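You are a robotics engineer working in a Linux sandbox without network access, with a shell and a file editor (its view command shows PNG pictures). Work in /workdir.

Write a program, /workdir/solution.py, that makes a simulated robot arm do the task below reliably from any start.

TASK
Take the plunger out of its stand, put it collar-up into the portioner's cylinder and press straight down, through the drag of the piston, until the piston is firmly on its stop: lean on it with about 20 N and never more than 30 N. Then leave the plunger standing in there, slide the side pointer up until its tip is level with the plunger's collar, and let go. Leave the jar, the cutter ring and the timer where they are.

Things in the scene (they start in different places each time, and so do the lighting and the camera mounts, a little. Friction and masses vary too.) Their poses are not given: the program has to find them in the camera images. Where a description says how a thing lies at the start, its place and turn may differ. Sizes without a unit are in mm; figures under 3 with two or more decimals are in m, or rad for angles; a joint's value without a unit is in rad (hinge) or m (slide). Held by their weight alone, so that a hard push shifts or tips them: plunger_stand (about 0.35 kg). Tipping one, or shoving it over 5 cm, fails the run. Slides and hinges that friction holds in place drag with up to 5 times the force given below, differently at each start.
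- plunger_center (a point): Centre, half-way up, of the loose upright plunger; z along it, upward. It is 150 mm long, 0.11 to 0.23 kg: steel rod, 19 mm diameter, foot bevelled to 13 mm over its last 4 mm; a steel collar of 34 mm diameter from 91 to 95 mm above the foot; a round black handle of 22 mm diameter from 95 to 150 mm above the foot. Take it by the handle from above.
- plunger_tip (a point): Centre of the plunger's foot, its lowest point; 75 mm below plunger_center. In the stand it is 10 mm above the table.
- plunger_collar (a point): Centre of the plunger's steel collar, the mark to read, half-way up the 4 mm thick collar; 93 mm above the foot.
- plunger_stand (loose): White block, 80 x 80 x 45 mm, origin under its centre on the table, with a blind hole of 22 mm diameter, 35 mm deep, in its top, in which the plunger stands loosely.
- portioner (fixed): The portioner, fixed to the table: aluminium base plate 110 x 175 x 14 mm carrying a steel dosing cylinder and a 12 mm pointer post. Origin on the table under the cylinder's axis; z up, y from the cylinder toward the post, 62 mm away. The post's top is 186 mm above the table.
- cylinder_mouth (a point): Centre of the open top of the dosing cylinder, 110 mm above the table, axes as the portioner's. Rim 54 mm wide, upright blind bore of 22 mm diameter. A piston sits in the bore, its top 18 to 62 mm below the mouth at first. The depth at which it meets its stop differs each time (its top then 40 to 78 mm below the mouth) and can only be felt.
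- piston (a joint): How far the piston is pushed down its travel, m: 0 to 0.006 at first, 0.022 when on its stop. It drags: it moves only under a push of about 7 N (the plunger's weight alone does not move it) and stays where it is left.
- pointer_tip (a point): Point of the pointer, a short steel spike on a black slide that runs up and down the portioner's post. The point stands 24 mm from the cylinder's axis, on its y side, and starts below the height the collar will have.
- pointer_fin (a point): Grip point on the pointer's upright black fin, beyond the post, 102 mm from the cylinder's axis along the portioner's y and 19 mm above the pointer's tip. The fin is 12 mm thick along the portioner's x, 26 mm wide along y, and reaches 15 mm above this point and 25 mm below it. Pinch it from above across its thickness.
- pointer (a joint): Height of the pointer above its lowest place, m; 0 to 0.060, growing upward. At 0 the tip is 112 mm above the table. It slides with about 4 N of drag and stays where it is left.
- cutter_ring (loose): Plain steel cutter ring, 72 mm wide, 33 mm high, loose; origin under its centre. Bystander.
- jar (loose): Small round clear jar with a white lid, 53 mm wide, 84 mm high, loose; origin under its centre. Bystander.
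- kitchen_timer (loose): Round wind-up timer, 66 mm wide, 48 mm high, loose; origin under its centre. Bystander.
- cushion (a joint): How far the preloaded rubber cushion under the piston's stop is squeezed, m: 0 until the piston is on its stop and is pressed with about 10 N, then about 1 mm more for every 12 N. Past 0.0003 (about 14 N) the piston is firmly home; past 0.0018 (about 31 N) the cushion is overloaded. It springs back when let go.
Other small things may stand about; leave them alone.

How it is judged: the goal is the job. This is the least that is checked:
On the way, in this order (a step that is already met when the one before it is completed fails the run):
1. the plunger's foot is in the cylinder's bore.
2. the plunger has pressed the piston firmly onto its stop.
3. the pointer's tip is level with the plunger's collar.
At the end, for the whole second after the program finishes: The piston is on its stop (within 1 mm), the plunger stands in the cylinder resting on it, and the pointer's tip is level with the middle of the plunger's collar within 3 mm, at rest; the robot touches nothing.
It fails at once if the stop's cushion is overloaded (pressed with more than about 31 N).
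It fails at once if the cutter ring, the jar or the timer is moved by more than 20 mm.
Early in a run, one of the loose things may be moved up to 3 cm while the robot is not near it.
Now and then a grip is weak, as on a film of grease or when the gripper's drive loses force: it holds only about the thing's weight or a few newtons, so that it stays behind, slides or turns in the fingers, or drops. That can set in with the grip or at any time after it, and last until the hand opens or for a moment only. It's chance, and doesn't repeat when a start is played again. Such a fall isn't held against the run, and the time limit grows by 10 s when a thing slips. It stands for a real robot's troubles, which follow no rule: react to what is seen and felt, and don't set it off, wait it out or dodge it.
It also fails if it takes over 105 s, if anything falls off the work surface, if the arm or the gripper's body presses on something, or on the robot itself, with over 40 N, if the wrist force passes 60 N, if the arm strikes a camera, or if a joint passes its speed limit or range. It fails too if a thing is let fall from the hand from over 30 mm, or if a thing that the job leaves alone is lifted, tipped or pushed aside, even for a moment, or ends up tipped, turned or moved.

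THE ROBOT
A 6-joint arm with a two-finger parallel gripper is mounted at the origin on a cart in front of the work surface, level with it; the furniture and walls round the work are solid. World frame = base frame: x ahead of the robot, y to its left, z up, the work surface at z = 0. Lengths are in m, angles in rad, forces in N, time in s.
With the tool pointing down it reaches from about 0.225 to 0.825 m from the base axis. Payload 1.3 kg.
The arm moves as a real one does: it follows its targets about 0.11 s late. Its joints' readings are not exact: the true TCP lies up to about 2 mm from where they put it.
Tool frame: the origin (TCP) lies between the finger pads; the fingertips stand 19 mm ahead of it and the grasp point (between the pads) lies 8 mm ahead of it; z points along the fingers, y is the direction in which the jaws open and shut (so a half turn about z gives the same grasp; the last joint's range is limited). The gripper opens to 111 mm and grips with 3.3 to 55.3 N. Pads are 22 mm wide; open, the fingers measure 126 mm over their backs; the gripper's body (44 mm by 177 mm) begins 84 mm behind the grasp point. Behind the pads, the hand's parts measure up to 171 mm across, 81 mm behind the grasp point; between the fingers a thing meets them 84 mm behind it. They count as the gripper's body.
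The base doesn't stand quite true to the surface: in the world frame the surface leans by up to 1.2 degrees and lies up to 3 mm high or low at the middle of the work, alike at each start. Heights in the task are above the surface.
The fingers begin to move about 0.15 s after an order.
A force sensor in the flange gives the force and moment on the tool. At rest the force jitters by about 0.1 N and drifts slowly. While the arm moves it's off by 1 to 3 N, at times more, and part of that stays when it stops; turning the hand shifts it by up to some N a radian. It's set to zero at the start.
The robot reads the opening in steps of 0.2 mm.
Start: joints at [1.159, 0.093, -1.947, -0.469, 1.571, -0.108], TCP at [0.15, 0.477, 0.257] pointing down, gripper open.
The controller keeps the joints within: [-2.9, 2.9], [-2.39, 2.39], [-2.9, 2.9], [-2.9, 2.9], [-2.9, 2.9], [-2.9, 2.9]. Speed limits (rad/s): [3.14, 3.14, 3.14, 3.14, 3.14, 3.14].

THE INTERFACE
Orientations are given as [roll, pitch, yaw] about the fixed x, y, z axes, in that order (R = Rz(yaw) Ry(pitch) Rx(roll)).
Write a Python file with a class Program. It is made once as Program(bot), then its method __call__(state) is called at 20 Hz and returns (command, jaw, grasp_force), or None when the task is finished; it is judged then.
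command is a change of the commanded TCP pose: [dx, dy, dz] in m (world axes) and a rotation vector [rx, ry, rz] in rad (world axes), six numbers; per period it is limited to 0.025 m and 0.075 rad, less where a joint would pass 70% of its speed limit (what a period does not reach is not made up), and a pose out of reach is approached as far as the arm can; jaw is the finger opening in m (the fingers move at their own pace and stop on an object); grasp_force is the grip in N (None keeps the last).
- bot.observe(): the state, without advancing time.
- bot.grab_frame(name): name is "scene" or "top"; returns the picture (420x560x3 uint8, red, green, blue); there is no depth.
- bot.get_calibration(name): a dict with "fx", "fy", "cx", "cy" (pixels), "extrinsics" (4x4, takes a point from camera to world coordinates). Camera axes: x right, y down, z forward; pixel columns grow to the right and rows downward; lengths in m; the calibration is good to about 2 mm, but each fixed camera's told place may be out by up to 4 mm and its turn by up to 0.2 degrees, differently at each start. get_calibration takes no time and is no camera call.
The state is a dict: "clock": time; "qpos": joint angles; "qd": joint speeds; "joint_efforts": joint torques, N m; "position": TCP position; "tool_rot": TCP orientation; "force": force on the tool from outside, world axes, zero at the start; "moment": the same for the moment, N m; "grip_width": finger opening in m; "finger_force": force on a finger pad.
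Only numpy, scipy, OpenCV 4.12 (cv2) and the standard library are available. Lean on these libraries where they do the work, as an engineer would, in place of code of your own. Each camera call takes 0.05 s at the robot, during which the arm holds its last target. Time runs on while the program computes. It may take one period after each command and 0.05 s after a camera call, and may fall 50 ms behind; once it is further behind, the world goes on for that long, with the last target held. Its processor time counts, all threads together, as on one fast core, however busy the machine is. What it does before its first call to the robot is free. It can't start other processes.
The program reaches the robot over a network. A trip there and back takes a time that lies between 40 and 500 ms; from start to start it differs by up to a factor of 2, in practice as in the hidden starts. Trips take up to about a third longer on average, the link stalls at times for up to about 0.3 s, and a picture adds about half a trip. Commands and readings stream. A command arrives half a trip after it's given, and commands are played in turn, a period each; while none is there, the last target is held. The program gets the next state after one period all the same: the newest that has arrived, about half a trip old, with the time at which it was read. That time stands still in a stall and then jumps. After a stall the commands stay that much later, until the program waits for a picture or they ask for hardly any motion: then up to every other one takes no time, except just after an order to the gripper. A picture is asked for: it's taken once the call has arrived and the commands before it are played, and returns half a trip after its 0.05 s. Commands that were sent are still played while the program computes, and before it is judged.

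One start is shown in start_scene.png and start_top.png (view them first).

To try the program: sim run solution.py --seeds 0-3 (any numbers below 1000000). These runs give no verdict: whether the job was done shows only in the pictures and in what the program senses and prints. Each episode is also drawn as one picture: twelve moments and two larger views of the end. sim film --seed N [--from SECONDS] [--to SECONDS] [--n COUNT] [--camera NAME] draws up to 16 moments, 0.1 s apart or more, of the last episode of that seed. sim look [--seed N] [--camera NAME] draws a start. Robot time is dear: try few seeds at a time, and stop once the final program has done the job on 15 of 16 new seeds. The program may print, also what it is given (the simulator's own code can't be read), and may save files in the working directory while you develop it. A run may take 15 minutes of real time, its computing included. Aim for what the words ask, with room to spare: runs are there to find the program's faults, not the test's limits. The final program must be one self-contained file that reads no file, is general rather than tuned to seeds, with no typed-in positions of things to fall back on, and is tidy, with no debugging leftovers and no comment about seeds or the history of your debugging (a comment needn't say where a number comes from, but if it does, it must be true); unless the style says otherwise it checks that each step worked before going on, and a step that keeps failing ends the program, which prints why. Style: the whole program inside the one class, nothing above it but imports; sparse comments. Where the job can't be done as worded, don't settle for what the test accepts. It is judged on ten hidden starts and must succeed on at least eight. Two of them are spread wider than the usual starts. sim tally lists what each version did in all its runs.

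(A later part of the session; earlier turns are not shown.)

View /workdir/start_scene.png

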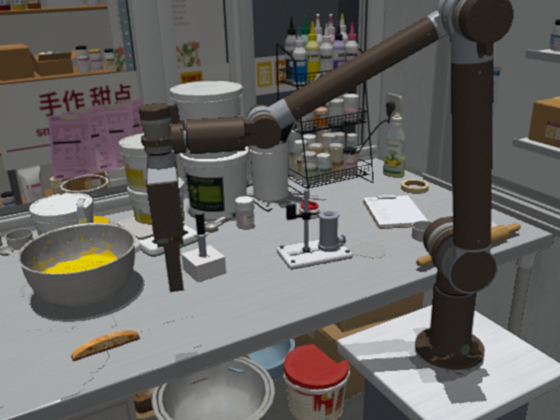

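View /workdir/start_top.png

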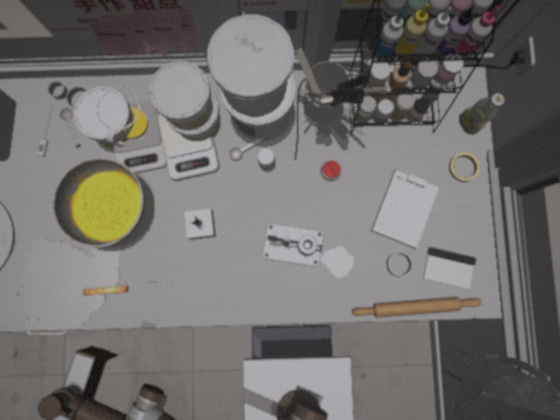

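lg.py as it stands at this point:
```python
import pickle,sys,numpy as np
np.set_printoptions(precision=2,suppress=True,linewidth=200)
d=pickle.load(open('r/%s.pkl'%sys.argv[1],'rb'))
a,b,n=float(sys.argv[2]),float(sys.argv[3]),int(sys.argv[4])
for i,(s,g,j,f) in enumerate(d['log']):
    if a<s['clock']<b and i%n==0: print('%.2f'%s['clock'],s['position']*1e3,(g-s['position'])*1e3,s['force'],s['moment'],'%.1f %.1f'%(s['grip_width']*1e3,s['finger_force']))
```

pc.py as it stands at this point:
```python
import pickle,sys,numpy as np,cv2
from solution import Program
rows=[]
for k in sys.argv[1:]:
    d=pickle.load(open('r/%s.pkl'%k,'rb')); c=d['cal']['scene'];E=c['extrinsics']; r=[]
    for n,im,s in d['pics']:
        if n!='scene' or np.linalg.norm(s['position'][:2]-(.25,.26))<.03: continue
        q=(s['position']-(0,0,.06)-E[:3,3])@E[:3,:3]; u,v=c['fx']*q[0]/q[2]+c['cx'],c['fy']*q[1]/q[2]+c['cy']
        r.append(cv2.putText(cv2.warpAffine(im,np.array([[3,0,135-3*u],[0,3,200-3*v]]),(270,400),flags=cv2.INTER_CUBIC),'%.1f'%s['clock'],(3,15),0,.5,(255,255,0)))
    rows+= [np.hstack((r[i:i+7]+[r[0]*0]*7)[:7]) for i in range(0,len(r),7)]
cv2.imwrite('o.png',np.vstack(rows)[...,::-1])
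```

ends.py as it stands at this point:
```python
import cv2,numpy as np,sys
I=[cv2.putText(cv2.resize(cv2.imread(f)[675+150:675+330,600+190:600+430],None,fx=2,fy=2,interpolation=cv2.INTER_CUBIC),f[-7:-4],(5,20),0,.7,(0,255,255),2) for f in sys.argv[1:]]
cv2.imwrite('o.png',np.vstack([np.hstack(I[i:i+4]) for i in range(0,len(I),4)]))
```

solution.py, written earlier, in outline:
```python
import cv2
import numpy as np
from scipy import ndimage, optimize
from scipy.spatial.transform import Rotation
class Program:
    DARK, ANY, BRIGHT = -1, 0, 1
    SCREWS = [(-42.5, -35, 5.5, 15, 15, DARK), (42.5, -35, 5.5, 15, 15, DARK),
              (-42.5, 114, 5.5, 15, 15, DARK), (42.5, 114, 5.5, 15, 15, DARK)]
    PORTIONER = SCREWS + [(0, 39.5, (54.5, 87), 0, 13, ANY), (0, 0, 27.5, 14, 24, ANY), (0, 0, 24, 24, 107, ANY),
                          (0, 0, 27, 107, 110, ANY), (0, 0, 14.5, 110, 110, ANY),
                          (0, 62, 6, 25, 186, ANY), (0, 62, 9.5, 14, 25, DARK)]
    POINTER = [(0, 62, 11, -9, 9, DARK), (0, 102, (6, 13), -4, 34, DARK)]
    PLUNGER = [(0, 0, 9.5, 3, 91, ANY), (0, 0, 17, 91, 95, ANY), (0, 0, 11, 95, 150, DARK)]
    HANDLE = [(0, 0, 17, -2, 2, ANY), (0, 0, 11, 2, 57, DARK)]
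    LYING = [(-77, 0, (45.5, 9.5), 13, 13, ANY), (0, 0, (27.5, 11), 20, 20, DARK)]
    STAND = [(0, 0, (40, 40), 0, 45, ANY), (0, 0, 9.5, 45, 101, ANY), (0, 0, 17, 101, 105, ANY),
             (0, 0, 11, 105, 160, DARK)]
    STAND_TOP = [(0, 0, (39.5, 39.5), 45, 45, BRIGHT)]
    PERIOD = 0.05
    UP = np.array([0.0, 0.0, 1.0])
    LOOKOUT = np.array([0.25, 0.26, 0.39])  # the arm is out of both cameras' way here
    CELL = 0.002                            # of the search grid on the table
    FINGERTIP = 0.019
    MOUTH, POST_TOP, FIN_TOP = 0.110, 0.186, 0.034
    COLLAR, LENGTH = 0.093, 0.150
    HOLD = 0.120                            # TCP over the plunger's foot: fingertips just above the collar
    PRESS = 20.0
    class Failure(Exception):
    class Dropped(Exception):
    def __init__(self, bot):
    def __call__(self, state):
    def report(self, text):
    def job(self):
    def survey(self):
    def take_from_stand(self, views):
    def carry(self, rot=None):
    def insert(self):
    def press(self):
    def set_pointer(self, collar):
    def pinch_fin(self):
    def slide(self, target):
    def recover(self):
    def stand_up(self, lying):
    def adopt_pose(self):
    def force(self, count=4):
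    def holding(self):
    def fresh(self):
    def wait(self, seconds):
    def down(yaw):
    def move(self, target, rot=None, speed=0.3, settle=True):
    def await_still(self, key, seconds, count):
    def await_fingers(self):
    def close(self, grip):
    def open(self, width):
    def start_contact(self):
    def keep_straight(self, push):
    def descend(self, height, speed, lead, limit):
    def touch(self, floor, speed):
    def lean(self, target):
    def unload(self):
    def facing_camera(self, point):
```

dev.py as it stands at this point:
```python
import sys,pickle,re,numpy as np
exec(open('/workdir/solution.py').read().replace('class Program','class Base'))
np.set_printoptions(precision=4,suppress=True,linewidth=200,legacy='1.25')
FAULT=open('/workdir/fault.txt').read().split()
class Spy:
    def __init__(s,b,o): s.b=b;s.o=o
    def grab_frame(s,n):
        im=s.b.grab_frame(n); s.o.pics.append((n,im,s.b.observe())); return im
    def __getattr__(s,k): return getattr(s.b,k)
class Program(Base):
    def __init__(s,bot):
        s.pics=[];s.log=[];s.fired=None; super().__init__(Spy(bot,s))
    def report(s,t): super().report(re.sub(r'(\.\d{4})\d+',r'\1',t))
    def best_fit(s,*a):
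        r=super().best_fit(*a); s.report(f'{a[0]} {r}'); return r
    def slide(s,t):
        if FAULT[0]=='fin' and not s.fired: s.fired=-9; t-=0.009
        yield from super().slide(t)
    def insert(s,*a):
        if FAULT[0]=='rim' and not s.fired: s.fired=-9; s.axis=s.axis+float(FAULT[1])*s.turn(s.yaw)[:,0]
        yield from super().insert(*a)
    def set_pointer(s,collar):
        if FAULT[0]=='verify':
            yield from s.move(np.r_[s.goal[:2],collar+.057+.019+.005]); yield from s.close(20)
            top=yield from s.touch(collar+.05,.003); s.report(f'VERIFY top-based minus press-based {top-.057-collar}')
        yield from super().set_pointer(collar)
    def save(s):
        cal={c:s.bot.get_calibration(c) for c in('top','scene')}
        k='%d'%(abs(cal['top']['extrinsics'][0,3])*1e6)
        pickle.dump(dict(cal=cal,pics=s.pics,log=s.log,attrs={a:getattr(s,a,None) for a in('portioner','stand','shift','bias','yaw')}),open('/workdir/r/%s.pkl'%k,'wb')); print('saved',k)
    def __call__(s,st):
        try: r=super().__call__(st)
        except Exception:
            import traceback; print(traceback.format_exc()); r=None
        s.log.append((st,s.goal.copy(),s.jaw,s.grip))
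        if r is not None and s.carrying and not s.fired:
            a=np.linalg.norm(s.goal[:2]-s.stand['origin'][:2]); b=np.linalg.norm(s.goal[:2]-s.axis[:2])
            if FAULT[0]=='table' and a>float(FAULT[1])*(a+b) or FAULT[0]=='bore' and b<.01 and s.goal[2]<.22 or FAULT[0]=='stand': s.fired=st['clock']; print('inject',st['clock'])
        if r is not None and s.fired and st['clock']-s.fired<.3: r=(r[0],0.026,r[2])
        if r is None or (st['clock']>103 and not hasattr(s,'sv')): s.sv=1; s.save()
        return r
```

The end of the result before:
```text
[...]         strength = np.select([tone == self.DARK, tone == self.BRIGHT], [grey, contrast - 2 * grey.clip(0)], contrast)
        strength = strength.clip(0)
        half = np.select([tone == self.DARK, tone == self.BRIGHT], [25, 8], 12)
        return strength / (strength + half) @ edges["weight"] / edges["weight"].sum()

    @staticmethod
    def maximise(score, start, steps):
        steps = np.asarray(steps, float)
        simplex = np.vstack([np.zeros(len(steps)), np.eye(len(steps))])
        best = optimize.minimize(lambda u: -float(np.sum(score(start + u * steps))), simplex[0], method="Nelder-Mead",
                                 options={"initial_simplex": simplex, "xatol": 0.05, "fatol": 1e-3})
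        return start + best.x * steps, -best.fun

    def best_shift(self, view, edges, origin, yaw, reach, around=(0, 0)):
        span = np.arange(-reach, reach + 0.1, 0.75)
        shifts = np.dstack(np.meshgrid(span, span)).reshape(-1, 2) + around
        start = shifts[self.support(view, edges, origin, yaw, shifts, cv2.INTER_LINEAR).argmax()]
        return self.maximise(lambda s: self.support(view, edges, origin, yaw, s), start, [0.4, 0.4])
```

```bash
cd /workdir; echo none > fault.txt; python3 - <<'E'
d=open('/workdir/dev.py').read()
d=d.replace("    def save(s)","""    def see_held(s,sc):
        e=super().see_held(sc); s.report(f'held {e}'); return e
    def save(s)""")
open('/workdir/dev.py','w').write(d)
E
sim run dev.py --seeds 203 | tee out.txt | cut -c1-150; k=$(grep saved out.txt | awk '{print $2}'); python3 lg.py $k 21 35 8 | cut -c1-85; python3 pc.py $k
```

View /workdir/o.png

```text
seed 203: ran (61.92 s, 1.21 s of it while the program computed)
  peaks (forces smoothed over 0.04 s; joint_speed as a share of its limit): {'wrist_N': 17.92, 'joint_speed': 0.39}
  printed:
      2.4 s  portioner {'origin': array([0.5222, 0.0929, 0.    ]), 'yaw': -0.1505, 'shift': array([ 1.5388, -2.4124])}
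      2.4 s  plunger's stand {'origin': array([ 0.4966, -0.0996,  0.    ]), 'yaw': 0.1246, 'shift': array([ 0.9165, -1.8982])}
     11.8 s  held [0.0017 0.0025 0.0003]
     15.6 s  held [ 0.0011  0.0022 -0.0016]
     35.4 s  The piston went about 22 mm down and bears 19.3 N.
     45.6 s  The pointer's tip is -17.7 mm from the collar.
     58.9 s  The pointer's tip is +0.3 mm from the collar.
    saved 404242
seed 203 drawn, picture: /workdir/pics/film_68_203.png
1 run
21.26 [519.67  89.49 200.51] [ 0.5  -0.71 -8.65] [ 0.72  3.94 -0.7 ] [-0.12  0.05  0.
21.67 [519.68  89.33 193.98] [ 0.49 -0.53 -8.52] [ 0.59  3.53 -0.82] [-0.12  0.04  0.
22.04 [519.57  89.32 188.05] [ 0.61 -0.49 -8.39] [ 0.69  4.29 -1.05] [-0.13  0.05  0.
22.48 [519.7   89.34 182.47] [ 0.47 -0.47 -8.34] [ 0.97  3.71 -1.54] [-0.16  0.06  0.
22.88 [520.2   89.33 177.19] [-0.07 -0.42 -9.  ] [0.25 3.8  0.27] [-0.14  0.12  0.03]
23.23 [522.39  88.88 176.03] [-3.22  0.2  -9.24] [-2.93  3.66 10.44] [-0.22  1.18  0.
23.66 [522.97  87.61 172.9 ] [-5.34  2.23 -7.72] [0.41 4.08 6.83] [-0.14  0.07  0.03]
24.05 [522.41  87.77 172.07] [-6.35  2.93 -8.54] [0.76 4.05 6.78] [-0.16  0.03  0.02]
24.46 [521.27  88.31 170.87] [-5.91  2.85 -8.57] [0.93 3.71 6.98] [-0.14 -0.02  0.02]
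24.87 [520.56  88.69 169.92] [-5.78  2.89 -9.27] [1.24 3.74 7.25] [-0.15 -0.01  0.03]
25.27 [519.18  89.23 167.31] [-4.45  2.55 -8.3 ] [1.17 4.1  6.8 ] [-0.15 -0.02  0.03]
25.65 [519.3   89.3  166.28] [-4.28  2.51 -8.92] [0.89 3.8  8.39] [-0.14  0.06  0.01]
26.07 [519.82  89.12 165.15] [-4.84  2.8  -9.26] [ 0.15  3.32 10.04] [-0.26  0.25  0.
26.48 [519.84  89.1  163.59] [-4.97  2.98 -9.1 ] [ 0.22  2.98 10.44] [-0.24  0.25  0.
26.88 [519.81  89.11 162.21] [-5.03  3.11 -9.09] [ 0.28  3.43 10.21] [-0.26  0.26  0.
27.27 [519.79  89.13 160.89] [-5.11  3.23 -9.16] [ 0.3   3.59 10.05] [-0.25  0.22  0.
27.68 [519.77  89.14 159.65] [-5.16  3.37 -9.32] [ 0.22  3.21 10.29] [-0.24  0.21  0.
28.07 [519.77  89.14 158.3 ] [-5.24  3.5  -9.36] [ 0.2   3.24 10.09] [-0.25  0.21  0.
28.46 [519.74  89.14 156.94] [-5.27  3.64 -9.37] [0.16 3.51 9.94] [-0.23  0.2   0.04]
28.87 [519.72  89.14 155.52] [-5.31  3.77 -9.36] [0.26 3.33 9.99] [-0.24  0.18  0.01]
29.24 [519.69  89.13 154.19] [-5.33  3.91 -9.41] [ 0.25  3.71 10.53] [-0.23  0.18  0.
29.66 [519.71  89.15 152.77] [-5.4   4.03 -9.37] [ 0.47  3.43 10.33] [-0.24  0.2   0.
30.07 [519.7   89.13 151.36] [-5.43  4.18 -9.34] [ 0.57  3.71 10.26] [-0.23  0.2   0.
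30.47 [519.7   89.13 150.03] [-5.48  4.31 -9.35] [-0.01  3.62 10.41] [-0.24  0.22  0.
30.88 [519.82  89.08 148.87] [-5.65  4.51 -9.53] [-0.23  3.71 11.34] [-0.26  0.29  0.
31.27 [520.62  88.65 148.68] [ -6.78   5.21 -10.36] [-1.03  3.75 13.12] [-0.33  0.48 
31.68 [521.2   88.3  148.48] [ -8.02   6.04 -10.86] [-1.65  3.56 15.35] [-0.35  0.58 
32.08 [521.27  88.27 148.42] [ -8.9    6.62 -11.35] [-1.7   3.75 15.94] [-0.36  0.66 
32.45 [521.28  88.27 148.44] [ -9.75   7.18 -11.92] [-1.82  3.63 16.17] [-0.36  0.66 
32.87 [521.22  88.25 148.42] [-10.52   7.76 -12.45] [-0.69  3.78 16.14] [-0.32  0.42 
33.26 [521.15  88.25 148.34] [-11.26   8.32 -12.92] [-1.41  3.45 16.61] [-0.36  0.52 
33.67 [521.12  88.24 148.35] [-12.01   8.89 -13.47] [-1.05  3.54 17.1 ] [-0.33  0.56 
34.07 [521.08  88.37 148.34] [-12.72   9.3  -14.02] [-1.05  2.92 16.7 ] [-0.4   0.46 
34.47 [520.91  88.56 148.32] [-13.26   9.55 -14.54] [-0.39  2.77 17.1 ] [-0.44  0.23 
34.87 [520.71  88.72 148.24] [-13.67   9.76 -14.67] [ 0.57  2.71 17.25] [-0.47  0.04
```

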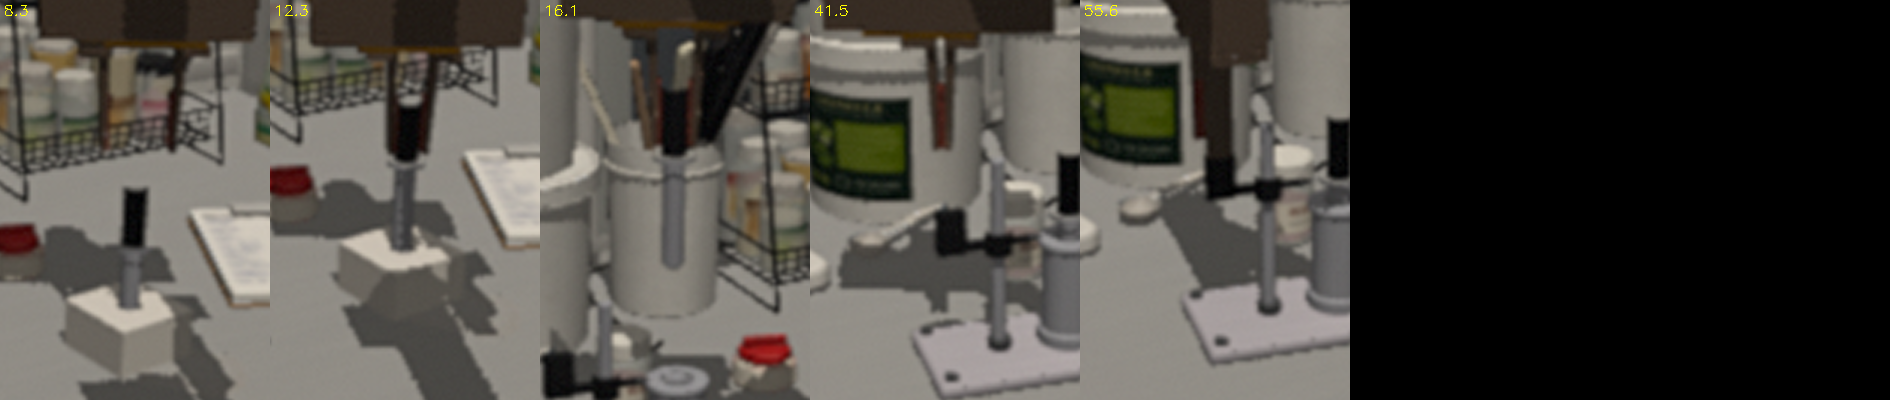

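```bash
cd /workdir; sim run solution.py --seeds 208-215 | grep -v -e printed -e drawn | cut -c1-130; python3 ends.py $(for i in $(seq 200 215); do ls -tr pics/film_*_$i.png | head -1; done); sim tally
```

View /workdir/o.png

```text
seed 208: ran (57.38 s, 0.74 s of it while the program computed)
  peaks (forces smoothed over 0.04 s; joint_speed as a share of its limit): {'wrist_N': 19.76, 'joint_speed': 0.38}
     30.2 s  The piston went about 22 mm down and bears 18.9 N.
     40.4 s  The pointer's tip is -46.5 mm from the collar.
     54.6 s  The pointer's tip is +0.3 mm from the collar.
seed 209: ran (59.2 s, 1.02 s of it while the program computed)
  peaks (forces smoothed over 0.04 s; joint_speed as a share of its limit): {'wrist_N': 20.04, 'joint_speed': 0.4}
     31.4 s  The piston went about 20 mm down and bears 19.3 N.
     41.7 s  The pointer's tip is -48.7 mm from the collar.
     56.2 s  The pointer's tip is +0.2 mm from the collar.
seed 210: ran (61.56 s, 0.88 s of it while the program computed)
  peaks (forces smoothed over 0.04 s; joint_speed as a share of its limit): {'wrist_N': 18.78, 'joint_speed': 0.4}
     35.7 s  The piston went about 24 mm down and bears 19.7 N.
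     45.8 s  The pointer's tip is -12.6 mm from the collar.
     58.6 s  The pointer's tip is -0.5 mm from the collar.
seed 211: ran (60.37 s, 0.96 s of it while the program computed)
  peaks (forces smoothed over 0.04 s; joint_speed as a share of its limit): {'wrist_N': 20.4, 'joint_speed': 0.4}
     35.2 s  The piston went about 21 mm down and bears 19.4 N.
     45.0 s  The pointer's tip is -13.4 mm from the collar.
     57.5 s  The pointer's tip is +0.0 mm from the collar.
seed 212: ran (61.05 s, 2.33 s of it while the program computed)
  peaks (forces smoothed over 0.04 s; joint_speed as a share of its limit): {'wrist_N': 20.49, 'joint_speed': 0.39}
     35.1 s  The piston went about 23 mm down and bears 20.6 N.
     45.4 s  The pointer's tip is -47.0 mm from the collar.
     58.2 s  The pointer's tip is -0.5 mm from the collar.
seed 213: ran (62.75 s, 2.12 s of it while the program computed)
  peaks (forces smoothed over 0.04 s; joint_speed as a share of its limit): {'wrist_N': 18.09, 'joint_speed': 0.4}
     36.7 s  The piston went about 23 mm down and bears 19.4 N.
     47.1 s  The pointer's tip is -16.0 mm from the collar.
     59.7 s  The pointer's tip is +0.3 mm from the collar.
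seed 214: ran (57.58 s, 0.9 s of it while the program computed)
  peaks (forces smoothed over 0.04 s; joint_speed as a share of its limit): {'wrist_N': 20.63, 'joint_speed': 0.4}
     33.0 s  The piston went about 24 mm down and bears 19.1 N.
     42.6 s  The pointer's tip is -19.4 mm from the collar.
     54.6 s  The pointer's tip is +0.3 mm from the collar.
seed 215: ran (58.17 s, 0.88 s of it while the program computed)
  peaks (forces smoothed over 0.04 s; joint_speed as a share of its limit): {'wrist_N': 21.25, 'joint_speed': 0.39}
     33.6 s  The piston went about 19 mm down and bears 19.8 N.
     43.2 s  The pointer's tip is -21.7 mm from the collar.
     55.7 s  The pointer's tip is +0.3 mm from the collar.
8 run
version 1, probe.py: 2 runs, on seeds 0-1; peak wrist force 1 N, highest fall 0 mm, largest shift of a thing to be left alone 0 mm
version 2, probe.py: 16 runs, on seeds 0-15; peak wrist force 2 N, highest fall 0 mm, largest shift of a thing to be left alone 0 mm
version 3, touch.py: 1 runs, on seeds 7; peak wrist force 26 N, highest fall 0 mm, largest shift of a thing to be left alone 0 mm
version 4, dev.py: 2 runs, on seeds 0-1; peak wrist force 10 N, highest fall 0 mm, largest shift of a thing to be left alone 2 mm
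version 5, dev.py: 2 runs, on seeds 0-1; peak wrist force 21 N, highest fall 0 mm, largest shift of a thing to be left alone 2 mm
version 6, dev.py: 12 runs, on seeds 2-13; peak wrist force 23 N, highest fall 1 mm, largest shift of a thing to be left alone 3 mm
version 7, dev.py: 8 runs, on seeds 10-12,14-17; peak wrist force 58 N, highest fall 173 mm, largest shift of a thing to be left alone 16 mm
version 8, dev.py: 8 runs, on seeds 12-14,18-21; peak wrist force 22 N, highest fall 172 mm, largest shift of a thing to be left alone 5 mm
version 9, solution.py: 8 runs, on seeds 100-107; peak wrist force 22 N, highest fall 1 mm, largest shift of a thing to be left alone 4 mm
version 10, solution.py as it stands: 16 runs, on seeds 200-215; peak wrist force 23 N, highest fall 1 mm, largest shift of a thing to be left alone 4 mm
version 11, dev.py: 1 runs, on seeds 203; peak wrist force 18 N, highest fall 1 mm, largest shift of a thing to be left alone 2 mm
```

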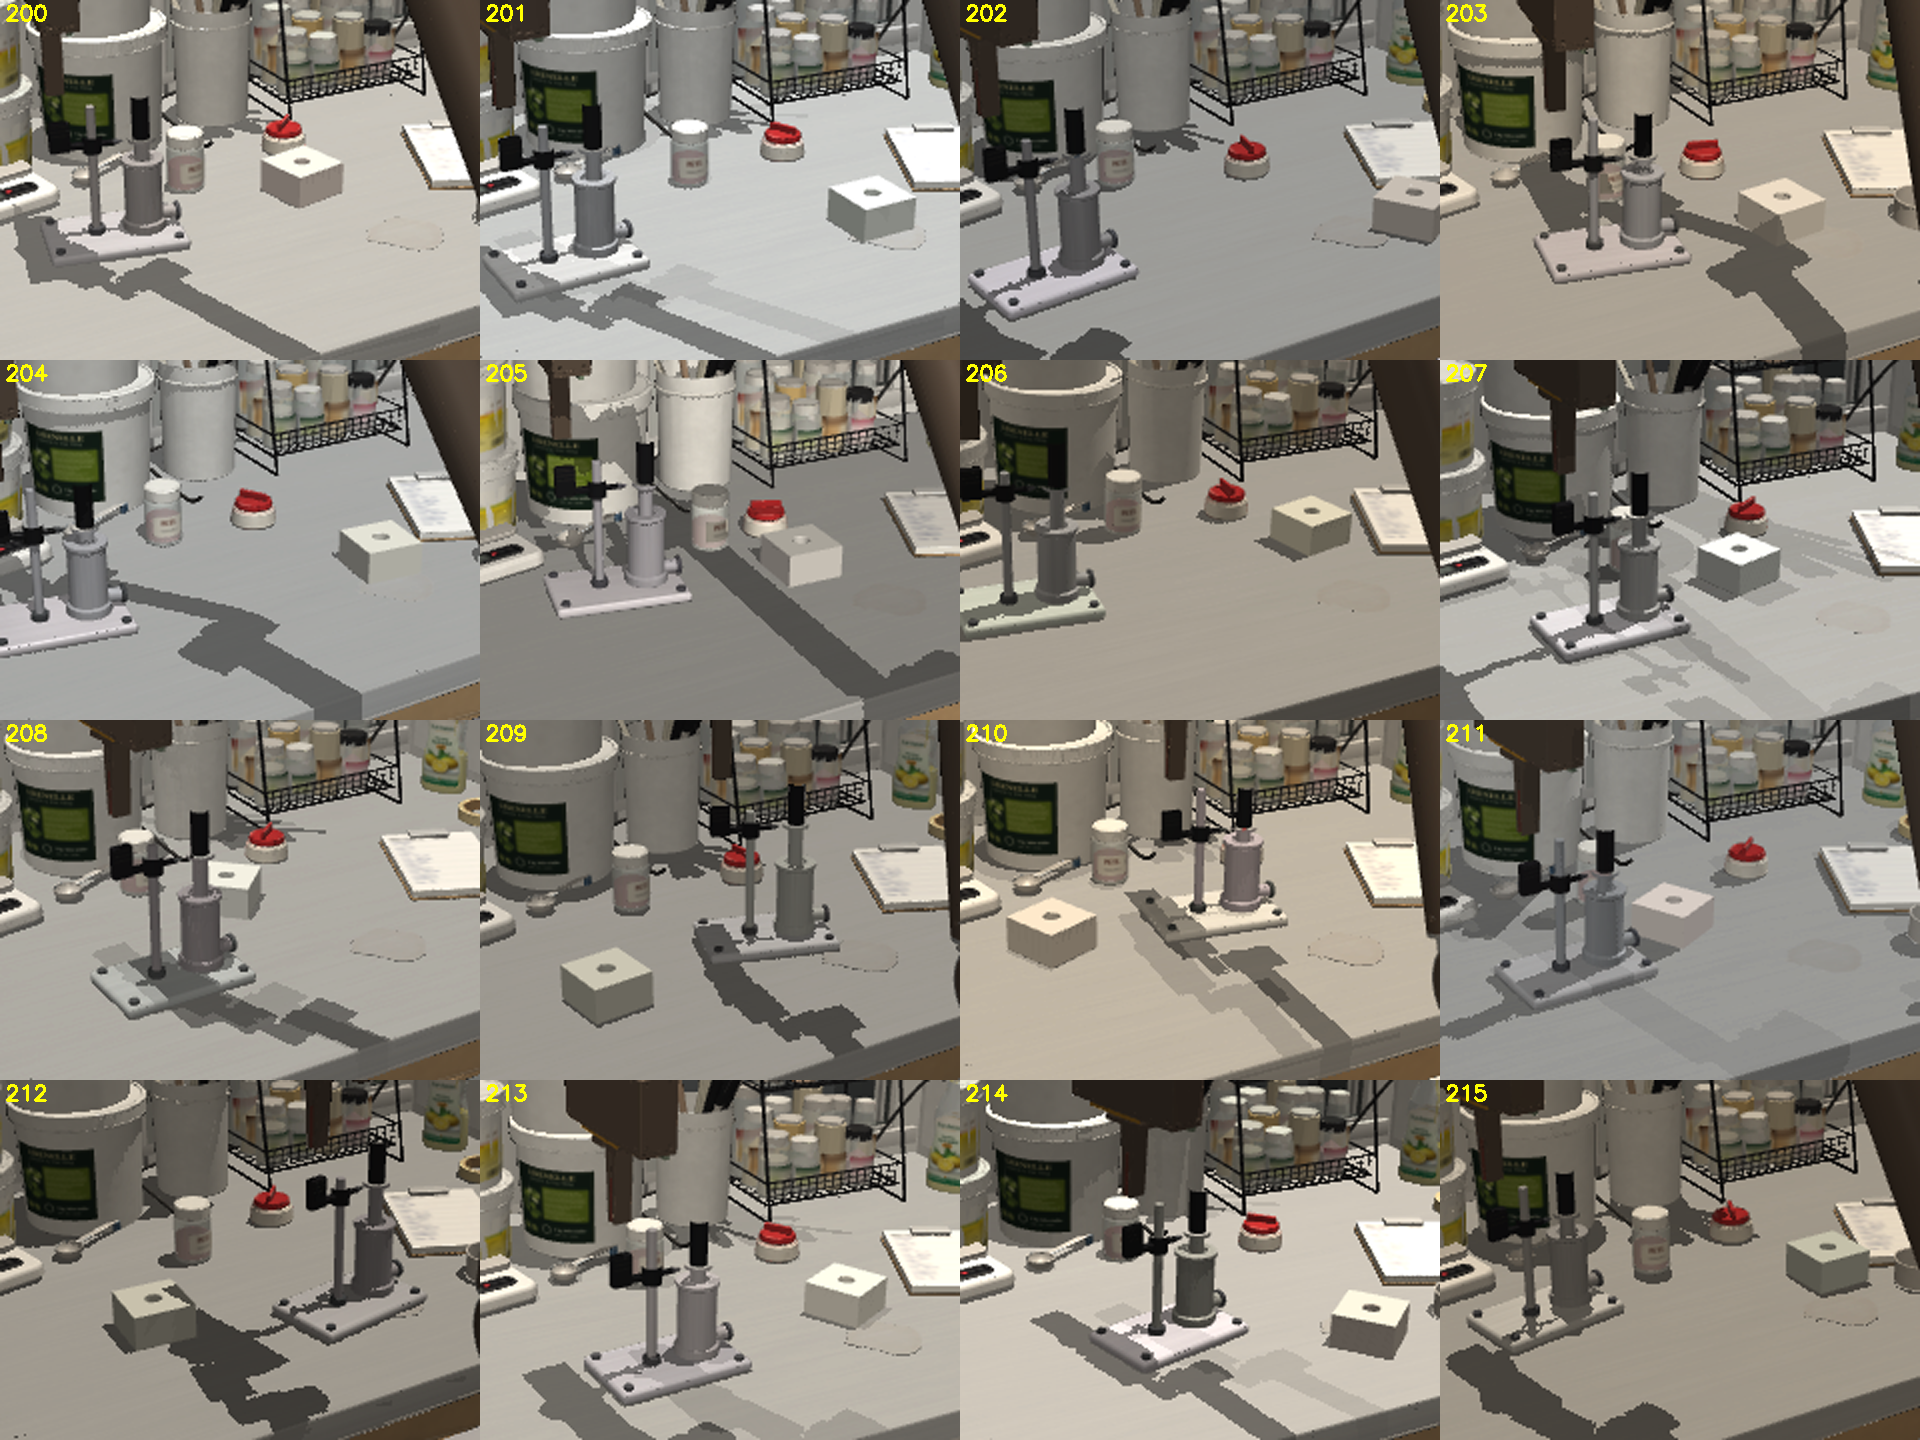

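```bash
cd /workdir; cat > sh.py <<'E'
import pickle,numpy as np,cv2
from solution import Program
np.set_printoptions(precision=2,suppress=True)
class B:
    def grab_frame(s,n): return s.im
    def get_calibration(s,n): return s.cal[n]
I=[]
for k in ('404242','439326','413407','432060'):
    d=pickle.load(open(f'r/{k}.pkl','rb')); b=B(); b.cal=d['cal']; P=Program(b); st=d['attrs']['stand']
    S=[p for p in d['pics'] if p[0]=='scene']; r=[]
    for p in (S[0],S[-1]):
        b.im=p[1]; v=P.picture('scene'); r.append(P.best_shift(v,P.outline(v,P.STAND[:1],st['origin'],st['yaw']),st['origin'],st['yaw'],3,st['shift'])[0])
    print(k,'stand moved px',r[1]-r[0])
    I.append(cv2.resize((128+3*(S[-1][1].astype(float)-S[0][1])).clip(0,255).astype(np.uint8)[170:310,150:450],None,fx=3,fy=3))
cv2.imwrite('o.png',np.vstack([np.hstack(I[:2]),np.hstack(I[2:])])[...,::-1])
E
python3 sh.py; python3 -m pyflakes solution.py 2>/dev/null; grep -n -i -e seed -e 'open(' -e debug solution.py; wc -l solution.py
```

View /workdir/o.png

```text
404242 stand moved px [-0.43  0.33]
439326 stand moved px [2.23 0.24]
413407 stand moved px [-1.61 -0.58]
432060 stand moved px [-0.55  0.22]
149:            yield from self.open(0.05)
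194:        yield from self.open(0.03)
236:            yield from self.open(0.03)
289:            yield from self.open(0.036)
391:    def open(self, width):
701 solution.py
```

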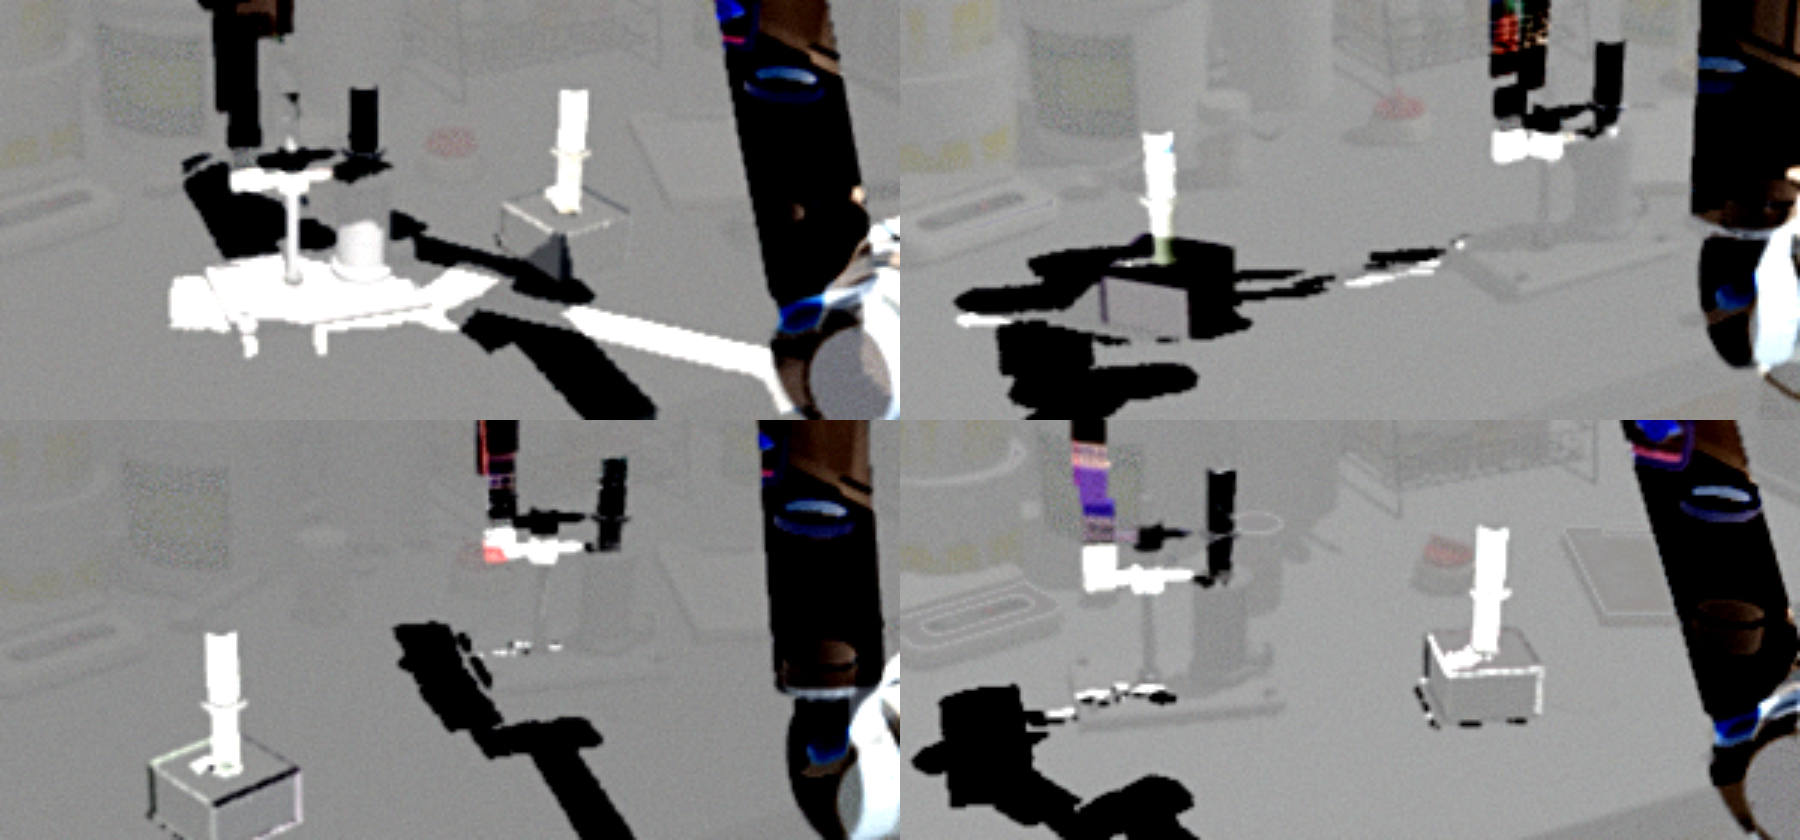

